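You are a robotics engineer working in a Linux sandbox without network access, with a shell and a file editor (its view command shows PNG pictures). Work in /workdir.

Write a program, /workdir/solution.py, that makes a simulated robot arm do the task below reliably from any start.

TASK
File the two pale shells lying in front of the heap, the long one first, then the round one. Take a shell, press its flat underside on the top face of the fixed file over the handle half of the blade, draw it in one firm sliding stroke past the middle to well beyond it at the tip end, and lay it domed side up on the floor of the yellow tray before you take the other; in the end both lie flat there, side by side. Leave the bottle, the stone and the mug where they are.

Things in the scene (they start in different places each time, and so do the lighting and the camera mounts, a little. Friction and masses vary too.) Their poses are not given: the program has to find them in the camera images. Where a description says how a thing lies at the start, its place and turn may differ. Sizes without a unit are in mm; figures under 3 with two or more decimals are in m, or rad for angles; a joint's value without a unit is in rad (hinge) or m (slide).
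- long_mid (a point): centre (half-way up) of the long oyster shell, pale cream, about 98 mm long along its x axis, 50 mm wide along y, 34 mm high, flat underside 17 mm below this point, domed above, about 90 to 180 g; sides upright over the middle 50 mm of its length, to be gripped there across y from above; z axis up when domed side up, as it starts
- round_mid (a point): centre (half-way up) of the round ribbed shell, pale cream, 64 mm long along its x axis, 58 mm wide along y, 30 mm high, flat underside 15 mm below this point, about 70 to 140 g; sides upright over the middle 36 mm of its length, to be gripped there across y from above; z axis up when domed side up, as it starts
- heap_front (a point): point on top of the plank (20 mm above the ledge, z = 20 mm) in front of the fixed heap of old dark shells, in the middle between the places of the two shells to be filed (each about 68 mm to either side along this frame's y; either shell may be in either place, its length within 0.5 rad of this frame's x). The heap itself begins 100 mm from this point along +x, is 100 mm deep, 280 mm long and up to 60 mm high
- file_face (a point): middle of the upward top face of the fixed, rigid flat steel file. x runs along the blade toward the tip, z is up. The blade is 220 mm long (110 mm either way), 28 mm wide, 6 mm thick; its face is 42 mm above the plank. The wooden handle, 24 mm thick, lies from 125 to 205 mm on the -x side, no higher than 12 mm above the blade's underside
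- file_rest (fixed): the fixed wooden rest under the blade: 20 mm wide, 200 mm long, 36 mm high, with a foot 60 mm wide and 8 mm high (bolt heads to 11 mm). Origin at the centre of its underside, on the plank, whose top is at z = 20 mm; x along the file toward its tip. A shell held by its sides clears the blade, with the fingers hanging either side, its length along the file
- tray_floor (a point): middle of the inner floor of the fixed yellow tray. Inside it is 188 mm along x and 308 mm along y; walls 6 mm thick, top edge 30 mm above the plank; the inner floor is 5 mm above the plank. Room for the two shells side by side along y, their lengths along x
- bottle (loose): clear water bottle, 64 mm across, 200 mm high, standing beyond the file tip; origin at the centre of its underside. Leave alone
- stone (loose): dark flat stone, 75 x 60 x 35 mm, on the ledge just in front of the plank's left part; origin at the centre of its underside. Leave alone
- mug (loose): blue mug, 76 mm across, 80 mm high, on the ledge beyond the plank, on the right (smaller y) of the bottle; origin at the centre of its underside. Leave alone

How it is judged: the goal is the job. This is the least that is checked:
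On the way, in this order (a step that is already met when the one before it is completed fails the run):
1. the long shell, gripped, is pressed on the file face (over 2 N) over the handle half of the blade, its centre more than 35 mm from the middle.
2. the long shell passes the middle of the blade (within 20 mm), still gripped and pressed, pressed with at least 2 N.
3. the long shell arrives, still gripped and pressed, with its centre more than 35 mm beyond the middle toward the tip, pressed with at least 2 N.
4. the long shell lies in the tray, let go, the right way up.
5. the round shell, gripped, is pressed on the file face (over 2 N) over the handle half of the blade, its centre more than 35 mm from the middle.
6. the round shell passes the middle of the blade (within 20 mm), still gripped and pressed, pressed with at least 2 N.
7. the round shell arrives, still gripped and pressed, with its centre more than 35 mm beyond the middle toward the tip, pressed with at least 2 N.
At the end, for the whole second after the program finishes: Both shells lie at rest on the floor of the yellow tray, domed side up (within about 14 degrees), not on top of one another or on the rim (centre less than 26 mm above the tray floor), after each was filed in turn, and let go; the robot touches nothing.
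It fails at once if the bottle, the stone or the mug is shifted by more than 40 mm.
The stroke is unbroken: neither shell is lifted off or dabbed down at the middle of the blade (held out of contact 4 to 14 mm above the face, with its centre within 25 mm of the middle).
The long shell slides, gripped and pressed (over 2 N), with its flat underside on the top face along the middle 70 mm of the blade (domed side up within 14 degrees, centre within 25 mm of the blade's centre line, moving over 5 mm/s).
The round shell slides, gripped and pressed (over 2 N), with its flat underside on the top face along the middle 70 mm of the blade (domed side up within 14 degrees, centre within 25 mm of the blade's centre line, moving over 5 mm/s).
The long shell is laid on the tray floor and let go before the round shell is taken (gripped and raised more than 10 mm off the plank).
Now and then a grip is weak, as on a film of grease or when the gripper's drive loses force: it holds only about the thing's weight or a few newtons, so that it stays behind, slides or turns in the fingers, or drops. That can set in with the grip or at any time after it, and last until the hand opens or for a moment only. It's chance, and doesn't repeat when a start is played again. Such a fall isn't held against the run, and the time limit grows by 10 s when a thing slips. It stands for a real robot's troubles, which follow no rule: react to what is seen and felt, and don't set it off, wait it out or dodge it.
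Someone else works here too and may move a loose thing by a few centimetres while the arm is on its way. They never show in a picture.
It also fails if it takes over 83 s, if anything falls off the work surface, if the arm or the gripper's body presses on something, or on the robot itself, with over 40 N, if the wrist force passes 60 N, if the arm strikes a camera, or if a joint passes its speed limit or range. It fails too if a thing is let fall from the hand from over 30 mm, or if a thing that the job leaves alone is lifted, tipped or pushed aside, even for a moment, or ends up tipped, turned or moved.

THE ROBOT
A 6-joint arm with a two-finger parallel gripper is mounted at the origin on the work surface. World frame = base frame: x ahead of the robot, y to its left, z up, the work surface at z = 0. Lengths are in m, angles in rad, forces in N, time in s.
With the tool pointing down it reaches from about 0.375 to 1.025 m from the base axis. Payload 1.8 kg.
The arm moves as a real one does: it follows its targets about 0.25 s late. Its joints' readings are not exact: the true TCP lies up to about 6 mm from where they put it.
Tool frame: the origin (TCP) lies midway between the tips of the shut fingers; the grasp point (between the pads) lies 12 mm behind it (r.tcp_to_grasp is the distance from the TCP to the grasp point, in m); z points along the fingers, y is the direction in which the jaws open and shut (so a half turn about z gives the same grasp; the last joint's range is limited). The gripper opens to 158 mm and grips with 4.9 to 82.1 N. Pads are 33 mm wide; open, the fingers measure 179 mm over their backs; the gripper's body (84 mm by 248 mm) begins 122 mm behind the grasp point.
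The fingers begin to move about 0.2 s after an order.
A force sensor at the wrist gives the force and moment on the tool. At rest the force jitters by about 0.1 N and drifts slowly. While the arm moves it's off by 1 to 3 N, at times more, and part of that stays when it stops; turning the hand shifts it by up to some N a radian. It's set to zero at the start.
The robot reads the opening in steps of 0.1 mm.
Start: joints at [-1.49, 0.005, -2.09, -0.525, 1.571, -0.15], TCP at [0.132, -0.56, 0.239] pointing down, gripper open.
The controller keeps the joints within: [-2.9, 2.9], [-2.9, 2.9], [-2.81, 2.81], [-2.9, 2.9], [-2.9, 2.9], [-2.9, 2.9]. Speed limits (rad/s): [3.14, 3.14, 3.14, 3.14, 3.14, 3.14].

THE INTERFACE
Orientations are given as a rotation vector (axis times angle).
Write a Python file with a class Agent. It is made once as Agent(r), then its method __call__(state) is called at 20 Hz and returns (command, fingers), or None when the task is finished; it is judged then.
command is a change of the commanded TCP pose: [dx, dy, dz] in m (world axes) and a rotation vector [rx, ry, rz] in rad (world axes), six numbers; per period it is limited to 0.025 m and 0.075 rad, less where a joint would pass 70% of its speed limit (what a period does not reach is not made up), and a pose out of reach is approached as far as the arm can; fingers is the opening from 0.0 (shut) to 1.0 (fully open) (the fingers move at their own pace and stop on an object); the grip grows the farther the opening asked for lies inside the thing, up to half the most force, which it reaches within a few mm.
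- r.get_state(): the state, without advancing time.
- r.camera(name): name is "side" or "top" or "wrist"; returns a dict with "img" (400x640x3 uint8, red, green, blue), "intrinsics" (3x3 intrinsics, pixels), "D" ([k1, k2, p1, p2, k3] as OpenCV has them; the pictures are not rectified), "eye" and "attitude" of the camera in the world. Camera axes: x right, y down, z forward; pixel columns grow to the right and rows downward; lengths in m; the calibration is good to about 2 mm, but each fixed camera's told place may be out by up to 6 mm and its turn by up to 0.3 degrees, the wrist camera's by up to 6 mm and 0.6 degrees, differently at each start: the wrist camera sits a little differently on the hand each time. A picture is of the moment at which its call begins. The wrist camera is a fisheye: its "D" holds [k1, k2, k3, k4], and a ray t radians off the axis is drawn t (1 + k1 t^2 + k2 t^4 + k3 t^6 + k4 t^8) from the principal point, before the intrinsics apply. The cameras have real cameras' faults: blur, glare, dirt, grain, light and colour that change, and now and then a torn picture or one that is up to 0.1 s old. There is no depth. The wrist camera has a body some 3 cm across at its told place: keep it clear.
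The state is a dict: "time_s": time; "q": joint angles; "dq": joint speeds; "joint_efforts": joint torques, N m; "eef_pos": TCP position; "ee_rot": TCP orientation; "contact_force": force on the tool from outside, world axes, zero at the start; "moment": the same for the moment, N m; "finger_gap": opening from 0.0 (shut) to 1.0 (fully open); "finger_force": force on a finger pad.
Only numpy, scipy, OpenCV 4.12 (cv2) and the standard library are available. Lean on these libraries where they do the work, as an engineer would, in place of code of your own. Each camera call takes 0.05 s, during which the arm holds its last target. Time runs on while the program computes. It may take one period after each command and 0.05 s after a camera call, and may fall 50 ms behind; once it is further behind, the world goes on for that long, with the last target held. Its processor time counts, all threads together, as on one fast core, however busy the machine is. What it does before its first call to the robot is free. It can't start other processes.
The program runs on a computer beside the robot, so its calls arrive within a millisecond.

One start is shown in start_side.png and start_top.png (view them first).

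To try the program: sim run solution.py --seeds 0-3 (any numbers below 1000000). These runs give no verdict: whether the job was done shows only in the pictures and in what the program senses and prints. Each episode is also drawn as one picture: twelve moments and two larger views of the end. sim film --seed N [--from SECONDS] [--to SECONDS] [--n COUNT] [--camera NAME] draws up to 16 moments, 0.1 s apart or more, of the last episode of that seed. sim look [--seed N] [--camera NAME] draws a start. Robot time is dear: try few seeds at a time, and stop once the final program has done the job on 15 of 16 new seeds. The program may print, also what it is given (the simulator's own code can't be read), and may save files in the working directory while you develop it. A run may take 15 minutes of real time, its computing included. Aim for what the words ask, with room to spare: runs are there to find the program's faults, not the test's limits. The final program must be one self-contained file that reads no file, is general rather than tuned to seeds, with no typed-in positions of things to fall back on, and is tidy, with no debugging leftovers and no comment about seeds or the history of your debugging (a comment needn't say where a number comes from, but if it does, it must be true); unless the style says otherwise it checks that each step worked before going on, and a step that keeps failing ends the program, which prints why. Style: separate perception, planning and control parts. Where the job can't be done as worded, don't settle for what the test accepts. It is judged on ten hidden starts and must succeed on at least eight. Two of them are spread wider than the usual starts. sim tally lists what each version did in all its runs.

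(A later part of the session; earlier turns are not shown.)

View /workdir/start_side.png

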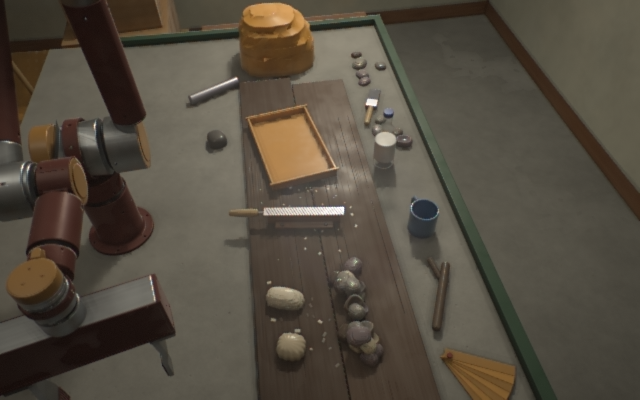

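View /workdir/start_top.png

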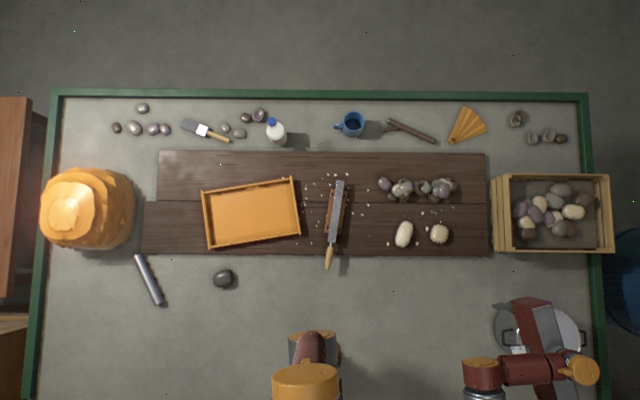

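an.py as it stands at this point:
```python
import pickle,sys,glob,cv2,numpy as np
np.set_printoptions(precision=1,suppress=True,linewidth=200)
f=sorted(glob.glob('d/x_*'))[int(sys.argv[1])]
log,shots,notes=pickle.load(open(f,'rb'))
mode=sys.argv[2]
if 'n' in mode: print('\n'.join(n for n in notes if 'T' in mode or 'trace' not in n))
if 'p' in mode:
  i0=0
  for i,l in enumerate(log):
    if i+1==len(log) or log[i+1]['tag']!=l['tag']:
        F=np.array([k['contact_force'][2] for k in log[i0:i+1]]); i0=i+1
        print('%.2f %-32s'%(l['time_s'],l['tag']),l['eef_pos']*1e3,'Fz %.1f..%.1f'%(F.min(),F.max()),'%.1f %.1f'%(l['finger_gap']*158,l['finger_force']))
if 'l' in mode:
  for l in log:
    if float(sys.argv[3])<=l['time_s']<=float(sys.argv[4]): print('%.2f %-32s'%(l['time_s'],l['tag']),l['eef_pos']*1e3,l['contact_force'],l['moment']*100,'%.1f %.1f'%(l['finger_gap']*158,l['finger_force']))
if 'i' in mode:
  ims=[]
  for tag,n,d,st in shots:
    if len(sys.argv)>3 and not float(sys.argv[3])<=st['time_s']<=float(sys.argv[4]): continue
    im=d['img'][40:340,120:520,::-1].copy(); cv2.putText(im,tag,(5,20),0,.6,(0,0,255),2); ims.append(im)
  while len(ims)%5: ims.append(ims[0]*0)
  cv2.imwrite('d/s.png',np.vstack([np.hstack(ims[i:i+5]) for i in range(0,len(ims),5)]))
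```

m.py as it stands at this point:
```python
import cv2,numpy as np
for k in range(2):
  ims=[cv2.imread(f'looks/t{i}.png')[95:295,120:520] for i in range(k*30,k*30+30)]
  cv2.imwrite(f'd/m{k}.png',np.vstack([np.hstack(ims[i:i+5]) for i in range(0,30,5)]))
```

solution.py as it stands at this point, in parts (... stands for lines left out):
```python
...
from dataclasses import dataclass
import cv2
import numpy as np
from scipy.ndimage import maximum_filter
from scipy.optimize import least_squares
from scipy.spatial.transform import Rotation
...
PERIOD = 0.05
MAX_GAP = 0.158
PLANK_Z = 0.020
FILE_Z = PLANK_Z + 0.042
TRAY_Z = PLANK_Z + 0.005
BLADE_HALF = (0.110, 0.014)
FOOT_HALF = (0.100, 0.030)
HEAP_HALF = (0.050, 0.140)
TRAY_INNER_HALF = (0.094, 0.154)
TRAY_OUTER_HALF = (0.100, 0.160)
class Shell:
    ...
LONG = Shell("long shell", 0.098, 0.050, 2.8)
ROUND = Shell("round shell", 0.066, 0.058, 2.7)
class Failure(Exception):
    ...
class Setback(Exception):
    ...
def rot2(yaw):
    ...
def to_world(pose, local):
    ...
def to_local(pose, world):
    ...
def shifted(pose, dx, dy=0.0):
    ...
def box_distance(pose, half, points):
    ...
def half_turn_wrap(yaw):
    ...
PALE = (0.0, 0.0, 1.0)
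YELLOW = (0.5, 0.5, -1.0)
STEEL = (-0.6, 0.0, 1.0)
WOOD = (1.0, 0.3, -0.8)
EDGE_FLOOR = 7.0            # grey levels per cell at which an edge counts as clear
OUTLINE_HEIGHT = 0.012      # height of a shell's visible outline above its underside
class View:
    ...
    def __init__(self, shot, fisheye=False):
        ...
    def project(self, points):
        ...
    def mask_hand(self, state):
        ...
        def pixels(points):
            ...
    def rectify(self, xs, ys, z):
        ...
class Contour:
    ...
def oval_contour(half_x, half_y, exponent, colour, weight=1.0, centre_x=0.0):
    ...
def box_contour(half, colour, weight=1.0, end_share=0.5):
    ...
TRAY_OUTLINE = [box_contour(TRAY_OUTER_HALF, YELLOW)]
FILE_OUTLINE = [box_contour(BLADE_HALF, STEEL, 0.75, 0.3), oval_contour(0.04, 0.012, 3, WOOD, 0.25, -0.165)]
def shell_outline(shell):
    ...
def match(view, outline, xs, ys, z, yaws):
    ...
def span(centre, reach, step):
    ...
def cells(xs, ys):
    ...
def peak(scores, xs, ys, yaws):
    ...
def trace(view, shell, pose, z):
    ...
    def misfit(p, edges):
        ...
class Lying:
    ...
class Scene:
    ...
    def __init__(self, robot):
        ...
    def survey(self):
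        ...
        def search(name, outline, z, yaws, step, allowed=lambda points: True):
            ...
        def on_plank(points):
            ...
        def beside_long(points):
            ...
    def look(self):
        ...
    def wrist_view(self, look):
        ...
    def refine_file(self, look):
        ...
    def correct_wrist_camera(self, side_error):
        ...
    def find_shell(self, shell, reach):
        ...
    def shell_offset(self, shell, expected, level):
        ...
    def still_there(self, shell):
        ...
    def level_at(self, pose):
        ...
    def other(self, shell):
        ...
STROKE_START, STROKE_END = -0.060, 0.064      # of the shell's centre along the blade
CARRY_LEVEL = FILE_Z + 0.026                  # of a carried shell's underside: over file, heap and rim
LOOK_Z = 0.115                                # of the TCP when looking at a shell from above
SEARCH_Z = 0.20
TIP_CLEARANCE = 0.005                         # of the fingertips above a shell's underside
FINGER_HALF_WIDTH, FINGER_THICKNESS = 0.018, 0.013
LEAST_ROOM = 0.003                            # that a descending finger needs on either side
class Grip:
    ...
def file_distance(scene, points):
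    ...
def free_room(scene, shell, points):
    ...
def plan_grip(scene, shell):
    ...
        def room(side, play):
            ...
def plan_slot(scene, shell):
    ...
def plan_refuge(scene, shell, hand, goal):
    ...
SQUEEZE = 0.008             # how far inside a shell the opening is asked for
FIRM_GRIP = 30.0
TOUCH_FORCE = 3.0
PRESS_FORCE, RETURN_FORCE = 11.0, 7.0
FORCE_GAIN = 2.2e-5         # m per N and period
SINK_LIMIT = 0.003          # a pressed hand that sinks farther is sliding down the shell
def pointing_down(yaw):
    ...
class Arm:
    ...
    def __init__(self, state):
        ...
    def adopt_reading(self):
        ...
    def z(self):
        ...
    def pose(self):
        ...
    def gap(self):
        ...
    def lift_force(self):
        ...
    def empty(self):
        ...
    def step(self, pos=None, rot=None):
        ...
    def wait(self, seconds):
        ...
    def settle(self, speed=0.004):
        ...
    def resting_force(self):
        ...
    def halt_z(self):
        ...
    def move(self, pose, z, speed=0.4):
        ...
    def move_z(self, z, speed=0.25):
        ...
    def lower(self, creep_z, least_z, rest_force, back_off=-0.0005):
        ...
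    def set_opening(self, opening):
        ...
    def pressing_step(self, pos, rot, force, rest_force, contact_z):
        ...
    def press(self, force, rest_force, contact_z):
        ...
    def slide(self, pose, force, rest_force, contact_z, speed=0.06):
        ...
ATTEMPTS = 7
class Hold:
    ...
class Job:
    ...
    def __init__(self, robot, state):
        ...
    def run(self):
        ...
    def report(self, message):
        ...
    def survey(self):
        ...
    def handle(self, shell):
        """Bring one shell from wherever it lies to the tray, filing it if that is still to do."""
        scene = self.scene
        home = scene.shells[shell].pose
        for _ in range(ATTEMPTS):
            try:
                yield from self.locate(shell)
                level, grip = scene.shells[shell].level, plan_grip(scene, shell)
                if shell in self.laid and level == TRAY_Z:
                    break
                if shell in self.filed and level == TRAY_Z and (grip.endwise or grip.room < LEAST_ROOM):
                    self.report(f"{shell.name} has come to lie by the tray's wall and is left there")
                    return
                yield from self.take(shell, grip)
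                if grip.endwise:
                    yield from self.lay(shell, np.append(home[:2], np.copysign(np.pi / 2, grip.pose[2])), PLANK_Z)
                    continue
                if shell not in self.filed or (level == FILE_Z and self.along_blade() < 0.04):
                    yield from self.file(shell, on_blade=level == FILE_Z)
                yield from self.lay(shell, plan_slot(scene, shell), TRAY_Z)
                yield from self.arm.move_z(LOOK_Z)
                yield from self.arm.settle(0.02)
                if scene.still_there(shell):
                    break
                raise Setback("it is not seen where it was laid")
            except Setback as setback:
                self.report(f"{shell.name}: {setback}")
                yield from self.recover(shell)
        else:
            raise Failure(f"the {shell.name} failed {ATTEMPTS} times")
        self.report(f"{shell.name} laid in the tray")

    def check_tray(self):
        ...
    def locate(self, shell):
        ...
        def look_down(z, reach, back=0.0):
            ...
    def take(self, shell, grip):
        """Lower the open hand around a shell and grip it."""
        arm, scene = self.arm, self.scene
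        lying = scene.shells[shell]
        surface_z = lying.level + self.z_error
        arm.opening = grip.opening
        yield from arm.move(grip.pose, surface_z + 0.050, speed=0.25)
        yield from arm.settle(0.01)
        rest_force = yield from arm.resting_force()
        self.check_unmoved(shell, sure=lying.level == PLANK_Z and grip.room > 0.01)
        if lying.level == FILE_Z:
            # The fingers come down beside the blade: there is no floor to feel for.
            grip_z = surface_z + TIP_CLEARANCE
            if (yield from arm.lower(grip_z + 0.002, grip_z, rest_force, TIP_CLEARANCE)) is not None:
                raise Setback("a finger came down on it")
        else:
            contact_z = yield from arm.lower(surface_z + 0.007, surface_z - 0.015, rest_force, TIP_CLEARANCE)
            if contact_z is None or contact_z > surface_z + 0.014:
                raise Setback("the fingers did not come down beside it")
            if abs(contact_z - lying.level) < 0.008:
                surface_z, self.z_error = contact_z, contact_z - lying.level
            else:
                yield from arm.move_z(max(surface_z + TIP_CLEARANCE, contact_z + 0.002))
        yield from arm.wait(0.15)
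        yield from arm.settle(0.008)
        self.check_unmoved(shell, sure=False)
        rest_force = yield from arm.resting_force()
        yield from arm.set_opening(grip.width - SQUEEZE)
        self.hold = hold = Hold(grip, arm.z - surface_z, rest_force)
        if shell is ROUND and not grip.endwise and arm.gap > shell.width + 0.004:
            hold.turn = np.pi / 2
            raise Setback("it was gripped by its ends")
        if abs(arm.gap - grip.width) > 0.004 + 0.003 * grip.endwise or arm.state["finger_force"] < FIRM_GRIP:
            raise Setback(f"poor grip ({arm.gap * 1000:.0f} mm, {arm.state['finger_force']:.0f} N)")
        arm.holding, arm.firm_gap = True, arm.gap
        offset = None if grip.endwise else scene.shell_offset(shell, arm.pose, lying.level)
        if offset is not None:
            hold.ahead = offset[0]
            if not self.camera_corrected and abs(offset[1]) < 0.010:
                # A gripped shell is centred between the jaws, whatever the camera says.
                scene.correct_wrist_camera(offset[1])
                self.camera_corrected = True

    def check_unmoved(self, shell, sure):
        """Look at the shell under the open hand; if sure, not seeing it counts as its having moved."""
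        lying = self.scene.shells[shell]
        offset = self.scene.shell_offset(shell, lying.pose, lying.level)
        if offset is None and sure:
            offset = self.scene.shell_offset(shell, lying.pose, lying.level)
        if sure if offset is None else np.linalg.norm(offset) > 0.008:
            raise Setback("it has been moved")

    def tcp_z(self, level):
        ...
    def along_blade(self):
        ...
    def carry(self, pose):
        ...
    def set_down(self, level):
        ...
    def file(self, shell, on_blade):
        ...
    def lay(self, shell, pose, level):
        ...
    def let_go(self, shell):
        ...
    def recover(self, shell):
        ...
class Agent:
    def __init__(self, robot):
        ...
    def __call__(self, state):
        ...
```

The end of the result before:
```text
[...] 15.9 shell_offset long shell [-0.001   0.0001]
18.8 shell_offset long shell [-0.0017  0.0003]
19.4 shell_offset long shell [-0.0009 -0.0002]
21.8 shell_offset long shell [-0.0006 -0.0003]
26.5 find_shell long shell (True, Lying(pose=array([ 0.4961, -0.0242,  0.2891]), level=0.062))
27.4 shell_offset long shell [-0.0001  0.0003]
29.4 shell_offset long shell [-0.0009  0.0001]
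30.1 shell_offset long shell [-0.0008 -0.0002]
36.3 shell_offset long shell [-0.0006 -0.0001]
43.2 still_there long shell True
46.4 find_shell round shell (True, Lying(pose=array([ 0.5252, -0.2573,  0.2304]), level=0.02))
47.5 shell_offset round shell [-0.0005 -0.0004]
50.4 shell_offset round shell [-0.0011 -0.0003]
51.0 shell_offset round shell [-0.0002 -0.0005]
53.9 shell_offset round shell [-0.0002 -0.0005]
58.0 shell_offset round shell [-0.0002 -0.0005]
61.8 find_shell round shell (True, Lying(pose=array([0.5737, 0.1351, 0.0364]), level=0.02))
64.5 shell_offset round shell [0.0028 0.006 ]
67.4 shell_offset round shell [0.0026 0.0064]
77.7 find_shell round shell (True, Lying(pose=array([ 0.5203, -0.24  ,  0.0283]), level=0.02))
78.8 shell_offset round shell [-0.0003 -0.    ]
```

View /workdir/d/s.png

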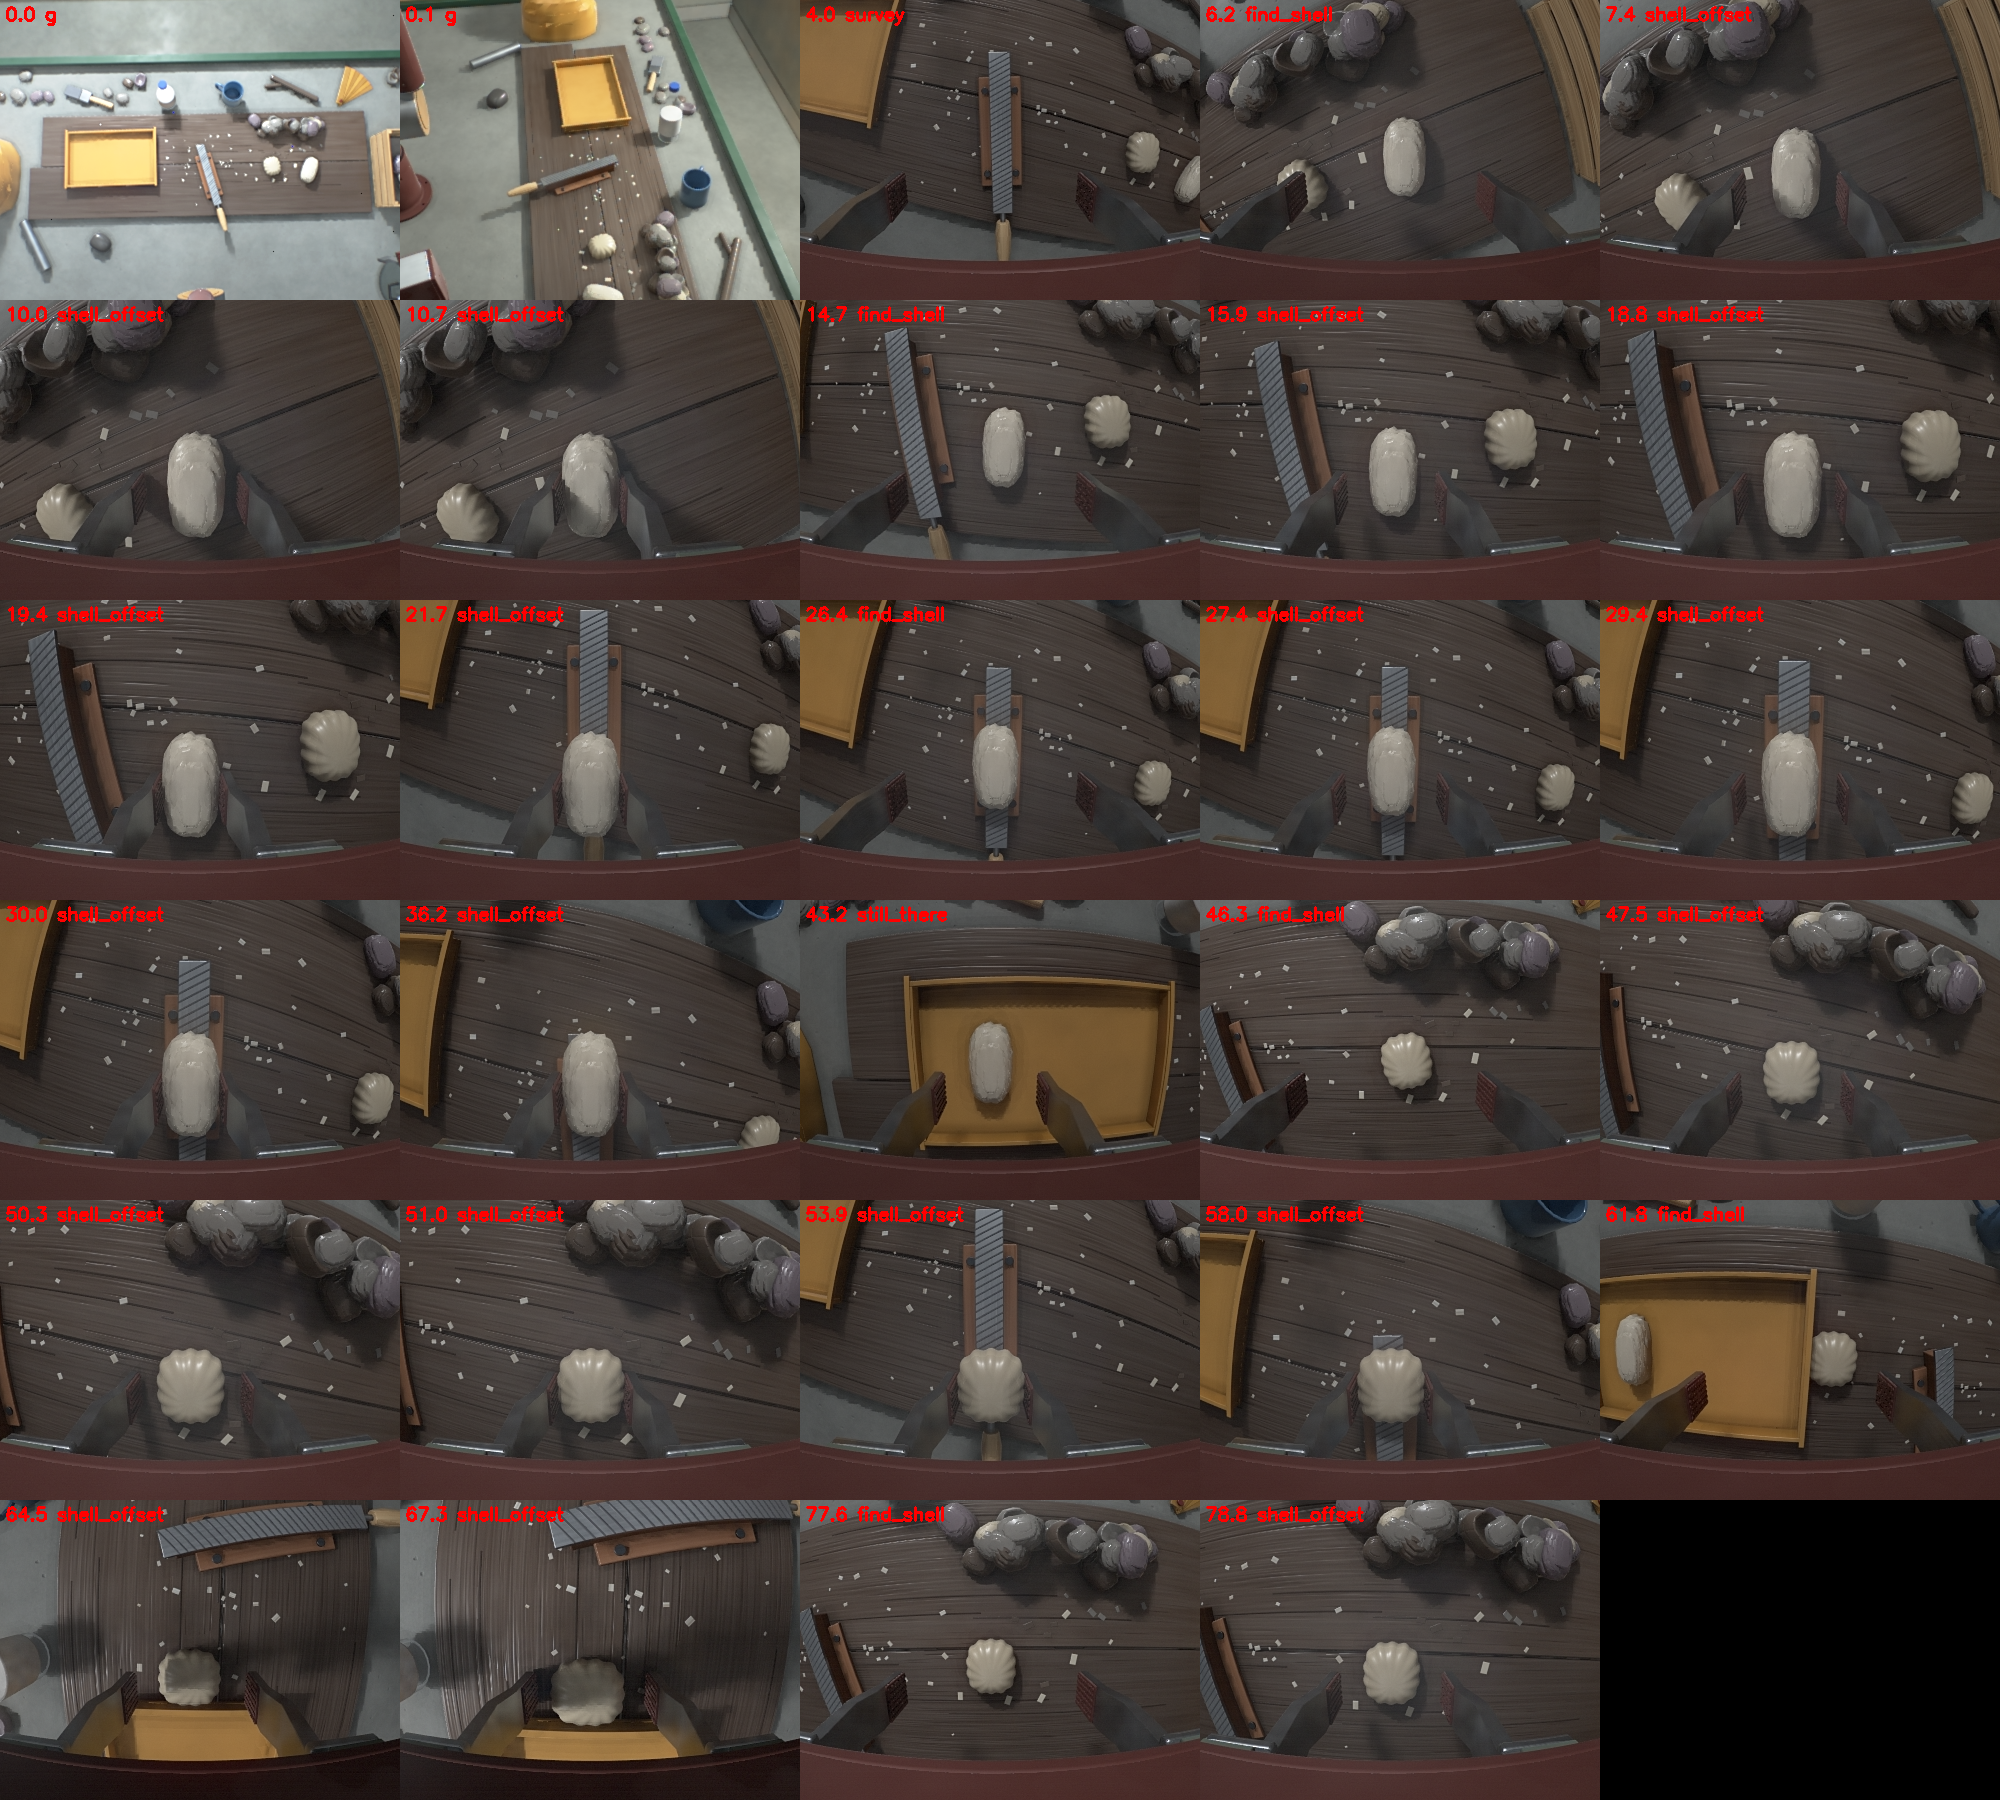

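```bash
cd /workdir; python3 - <<'E'
s=open('solution.py').read()
def rep(a,b):
    global s
    assert s.count(a)==1,(s.count(a),a); s=s.replace(a,b)
rep('''                if grip.endwise:
                    yield from self.lay''','''                if grip.endwise and shell not in self.filed:
                    yield from self.lay''')
rep("self.check_unmoved(shell, sure=lying.level == PLANK_Z and grip.room > 0.01)","self.check_unmoved(shell, grip, sure=lying.level == PLANK_Z and grip.room > 0.01)")
rep("self.check_unmoved(shell, sure=False)","self.check_unmoved(shell, grip, sure=False)")
rep("def check_unmoved(self, shell, sure):","def check_unmoved(self, shell, grip, sure):")
rep('''        if sure if offset is None else np.linalg.norm(offset) > 0.008:
''','''        moved = sure if offset is None else np.linalg.norm(offset) > (0.016 if grip.endwise else 0.008)
        if moved:
''')
open('solution.py','w').write(s)
E
cat > t5.py <<'E'
from solution import *
import pickle,glob
d=pickle.load(open(glob.glob('d/p_*')[0],'rb'))['top']
out=[]
for i in range(7,60):
    d['img']=cv2.imread(f'looks/t{i}.png')[...,::-1].copy(); v=View(d)
    xs,ys=np.arange(.72,1.,.003),np.arange(-.05,.3,.003)
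    im,_=v.rectify(xs,ys,.2); b=cv2.GaussianBlur(im[...,2]-im[...,1]*.7-im[...,0]*.3,(0,0),2); k=np.unravel_index(b.argmax(),b.shape); out.append((xs[k[0]],ys[k[1]]))
print(np.sort(np.array(out)[:,0]).round(2))
E
python3 t5.py
mk(){ (cat solution.py harness.py; sed "s|PLAN|$1|" inject.py) > dev.py; }
mk "[('file/carry/move',-0.07,0),('lay/carry/move',0.004,1)]"; sim run dev.py --seeds 2-3;  python3 an.py -2 ni; cp d/s.png d/s0.png; python3 an.py -1 ni
```

View /workdir/d/s0.png

View /workdir/d/s.png

```text
[0.76 0.76 0.77 0.77 0.78 0.78 0.78 0.78 0.78 0.78 0.78 0.79 0.79 0.79
 0.79 0.79 0.79 0.79 0.79 0.79 0.8  0.8  0.8  0.8  0.8  0.8  0.8  0.8
 0.8  0.8  0.8  0.8  0.8  0.8  0.8  0.8  0.8  0.8  0.81 0.81 0.81 0.81
 0.81 0.81 0.81 0.81 0.82 0.82 0.82 0.82 0.82 0.83 0.83]
seed 2: ran (18.9 s, 1.15 s of it while the program computed)
  peaks (forces smoothed over 0.04 s; joint_speed as a share of its limit): {'wrist_N': 16.43, 'joint_speed': 0.3}
  printed:
    INJECT 12.1083 file/carry/move 0.06852852676906611
     12.4 s  long shell: the grip has weakened
     12.7 s  long shell: it slipped out of the fingers
     17.4 s  giving up: the long shell cannot be found
seed 3: stopped at 11.56 s: the force at the wrist passed 60 N (11.56 s, 1.05 s of it while the program computed)
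  peaks (forces smoothed over 0.04 s; joint_speed as a share of its limit): {'wrist_N': 61.9, 'joint_speed': 0.27}
  printed:
     10.4 s  long shell: the grip has weakened
seed 2 drawn, picture: /workdir/pics/film_12_2.png
seed 3 drawn, picture: /workdir/pics/film_12_3.png
2 run
1.1 survey  (None, array([ 0.494, -0.012,  0.25 ]), array([0.564, 0.338, 0.   ]), [array([ 0.506, -0.376, -0.4  ]), array([ 0.522, -0.24 ,  0.   ])], 13)
4.1 refine_file  (True, array([ 0.497, -0.021,  0.27 ]), array([0.564, 0.338, 0.   ]), [array([ 0.506, -0.376, -0.4  ]), array([ 0.522, -0.24 ,  0.   ])], 13)
6.3 find_shell long shell (True, Lying(pose=array([ 0.5097, -0.3866, -0.3804]), level=0.02))
7.5 shell_offset long shell [-0.001  0.   ]
10.1 shell_offset long shell [-0.0017  0.    ]
10.7 shell_offset long shell [-0.0019  0.0053]
14.7 find_shell long shell (True, Lying(pose=array([ 0.4777, -0.132 ,  0.0825]), level=0.02))
15.9 shell_offset long shell [-0.001   0.0001]
18.8 shell_offset long shell [-0.0017  0.0003]
19.4 shell_offset long shell [-0.0009 -0.0002]
21.8 shell_offset long shell [-0.0006 -0.0003]
26.5 find_shell long shell (True, Lying(pose=array([ 0.4961, -0.0242,  0.2891]), level=0.062))
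27.4 shell_offset long shell [-0.0001  0.0003]
29.4 shell_offset long shell [-0.0009  0.0001]
30.1 shell_offset long shell [-0.0008 -0.0002]
36.3 shell_offset long shell [-0.0006 -0.0001]
43.2 still_there long shell True
46.4 find_shell round shell (True, Lying(pose=array([ 0.5252, -0.2573,  0.2304]), level=0.02))
47.5 shell_offset round shell [-0.0005 -0.0004]
50.4 shell_offset round shell [-0.0011 -0.0003]
51.0 shell_offset round shell [-0.0002 -0.0005]
53.9 shell_offset round shell [-0.0002 -0.0005]
58.0 shell_offset round shell [-0.0002 -0.0005]
61.8 find_shell round shell (True, Lying(pose=array([0.5737, 0.1351, 0.0364]), level=0.02))
64.5 shell_offset round shell [0.0028 0.006 ]
67.4 shell_offset round shell [0.0026 0.0064]
77.7 find_shell round shell (True, Lying(pose=array([ 0.5203, -0.24  ,  0.0283]), level=0.02))
78.8 shell_offset round shell [-0.0003 -0.    ]
1.1 survey  (None, array([ 0.53 , -0.064, -0.25 ]), array([ 0.6  ,  0.302, -0.15 ]), [array([ 0.478, -0.284,  0.   ]), array([ 0.414, -0.404,  0.   ])], 1)
4.0 refine_file  (True, array([ 0.5253, -0.0687, -0.25  ]), array([ 0.6  ,  0.302, -0.15 ]), [array([ 0.478, -0.284,  0.   ]), array([ 0.414, -0.404,  0.   ])], 1)
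5.9 find_shell long shell (True, Lying(pose=array([ 0.4656, -0.2916,  0.0052]), level=0.02))
7.0 shell_offset long shell [-0.0005  0.0002]
9.6 shell_offset long shell [-0.0012  0.0004]
10.2 shell_offset long shell [-0.0004 -0.    ]
14.6 find_shell long shell (False, Lying(pose=array([ 0.4672, -0.0578, -0.248 ]), level=0.062))
14.7 find_shell long shell (False, Lying(pose=array([ 0.4672, -0.0578, -0.248 ]), level=0.062))
16.0 find_shell long shell (False, Lying(pose=array([ 0.4672, -0.0578, -0.248 ]), level=0.062))
17.5 find_shell long shell (False, Lying(pose=array([ 0.4672, -0.0578, -0.248 ]), level=0.062))
```

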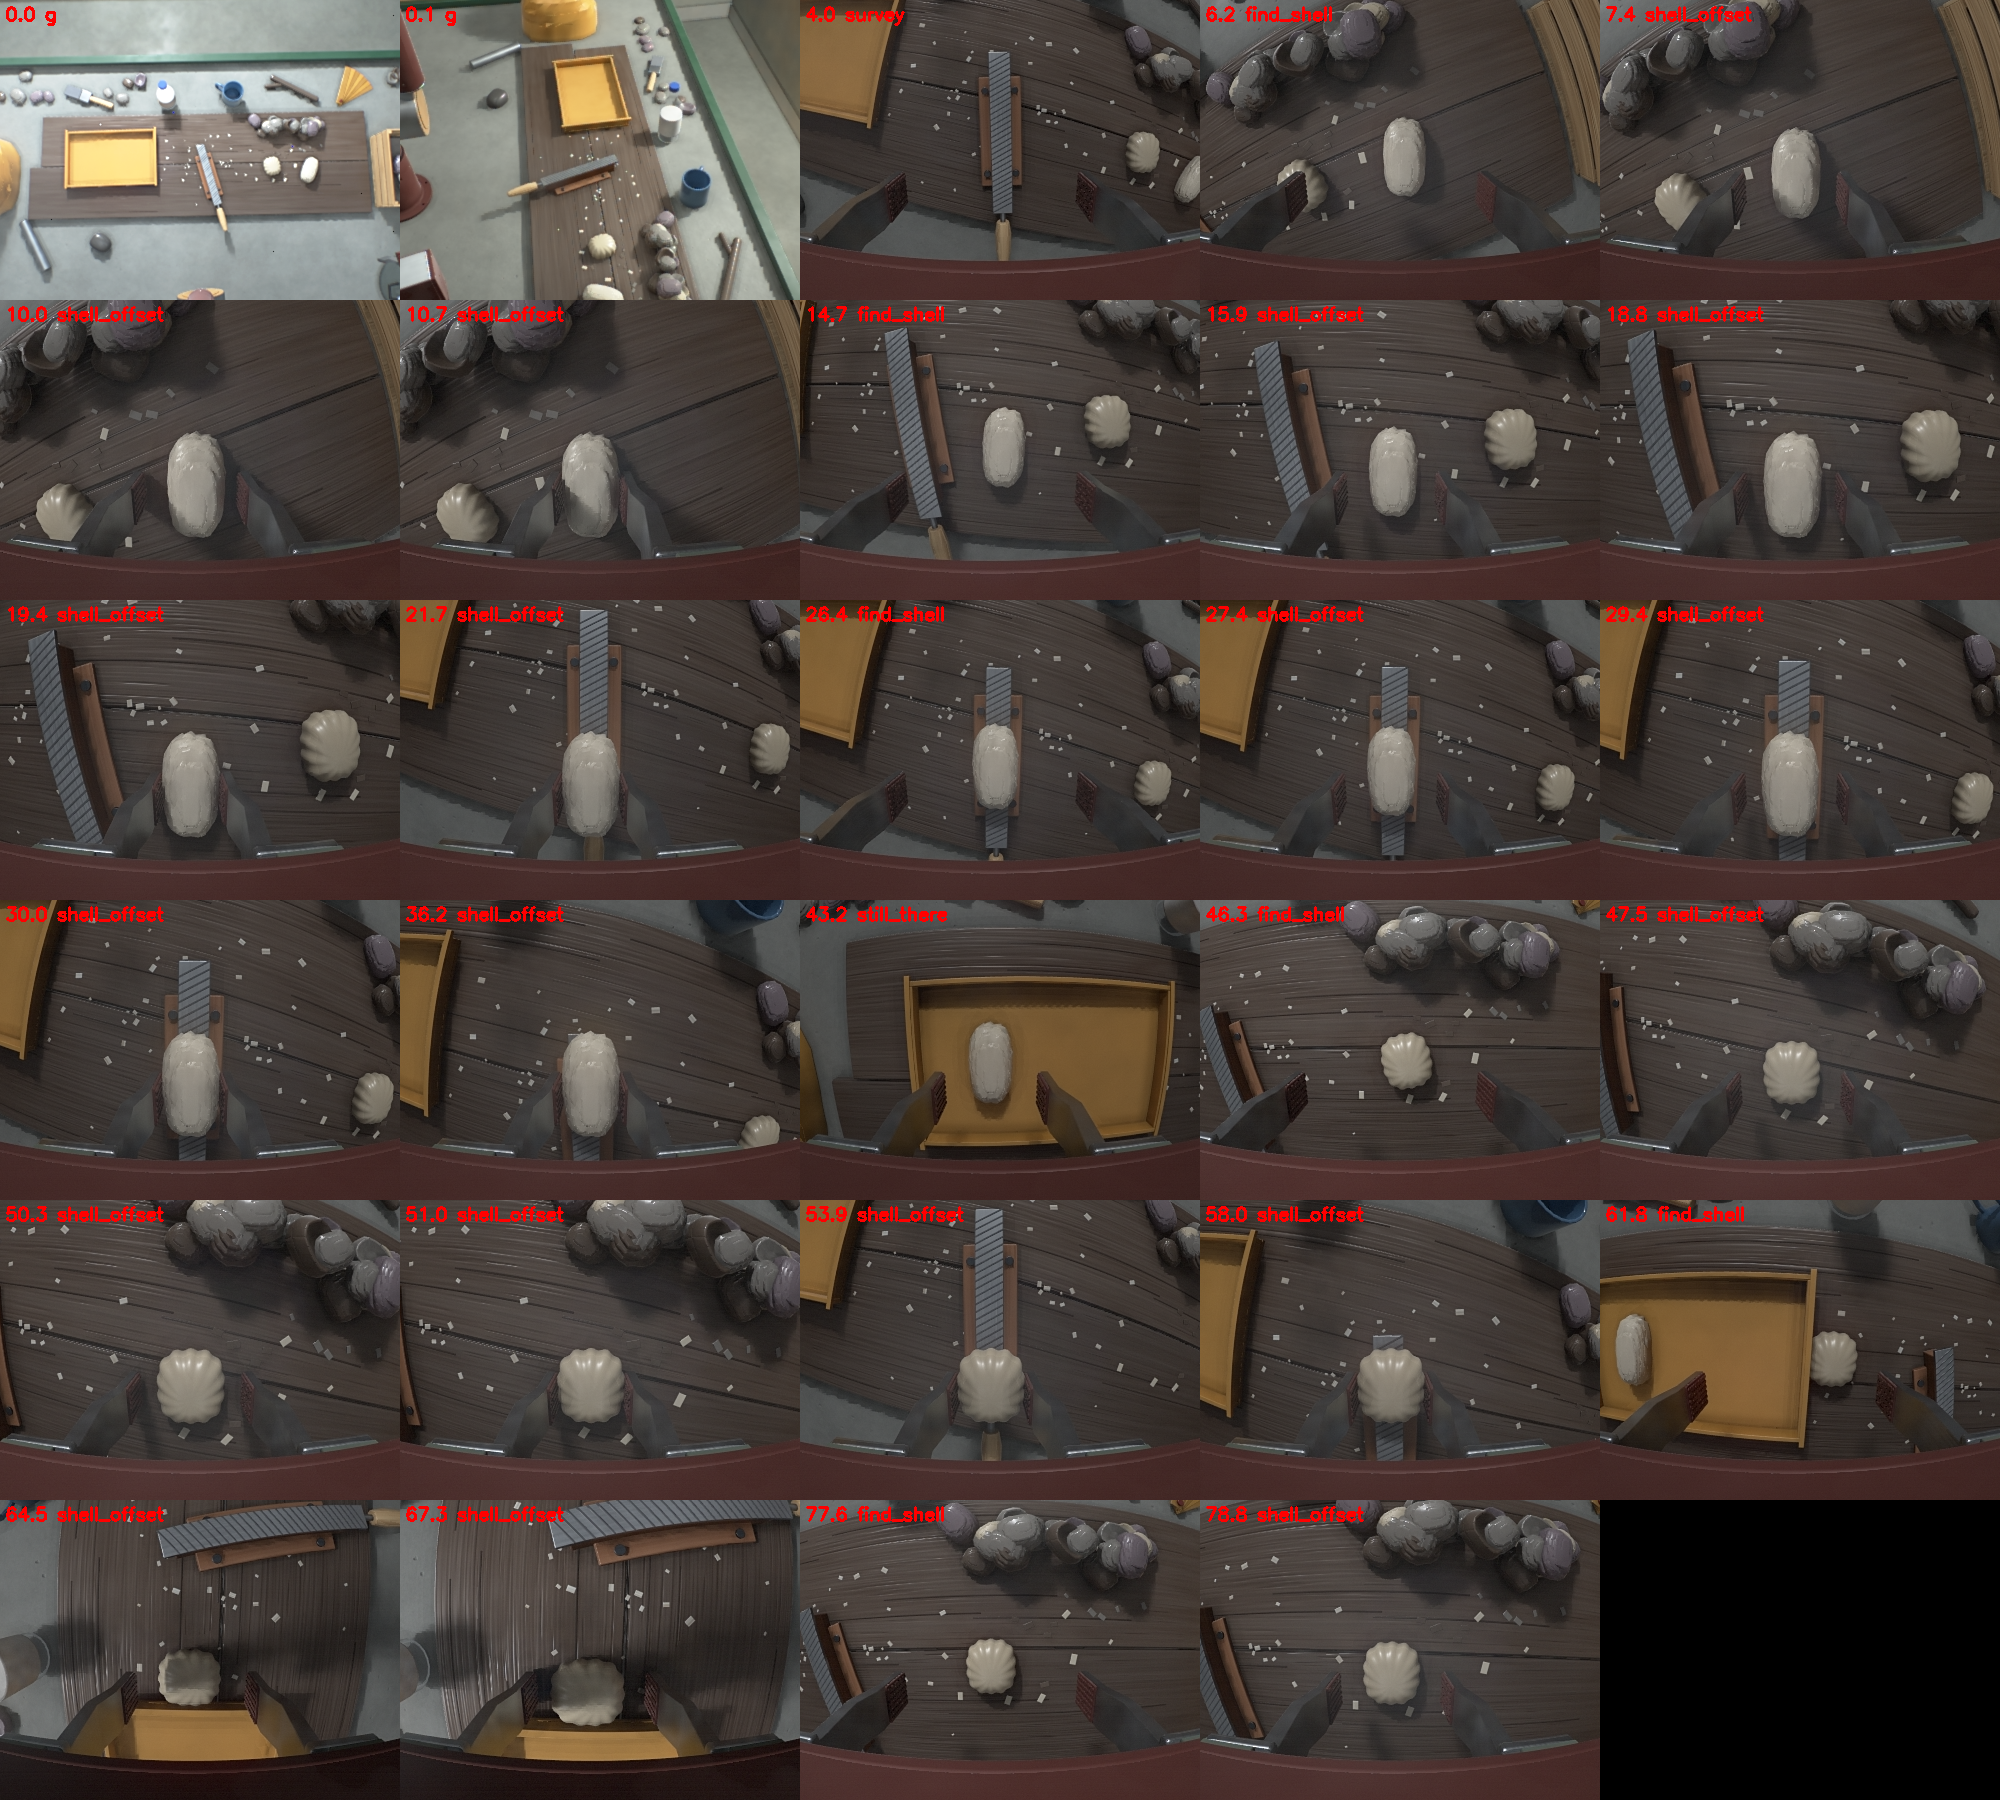

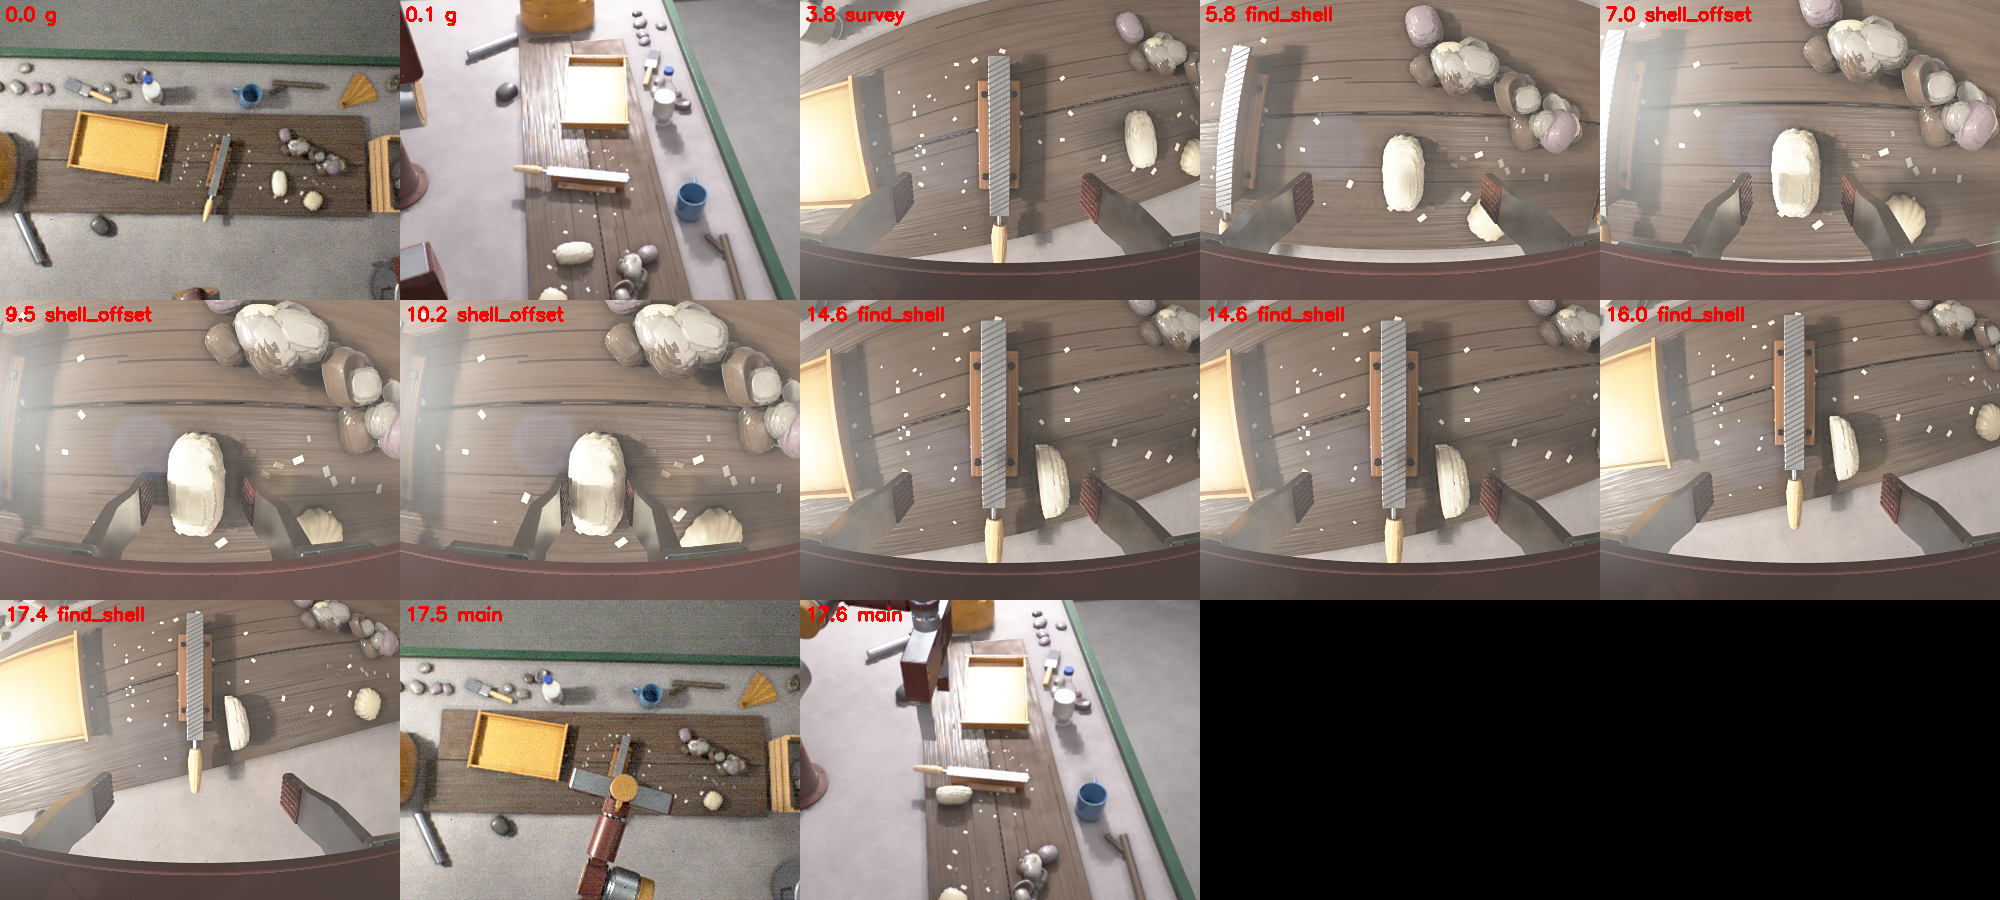

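```bash
cd /workdir; sim film --seed 3 --from 10.0 --to 11.55 --n 16 --camera wrist
```

```text
picture: /workdir/pics/part_0_3.png
```

View /workdir/pics/part_0_3.png

View /workdir/pics/film_12_3.png

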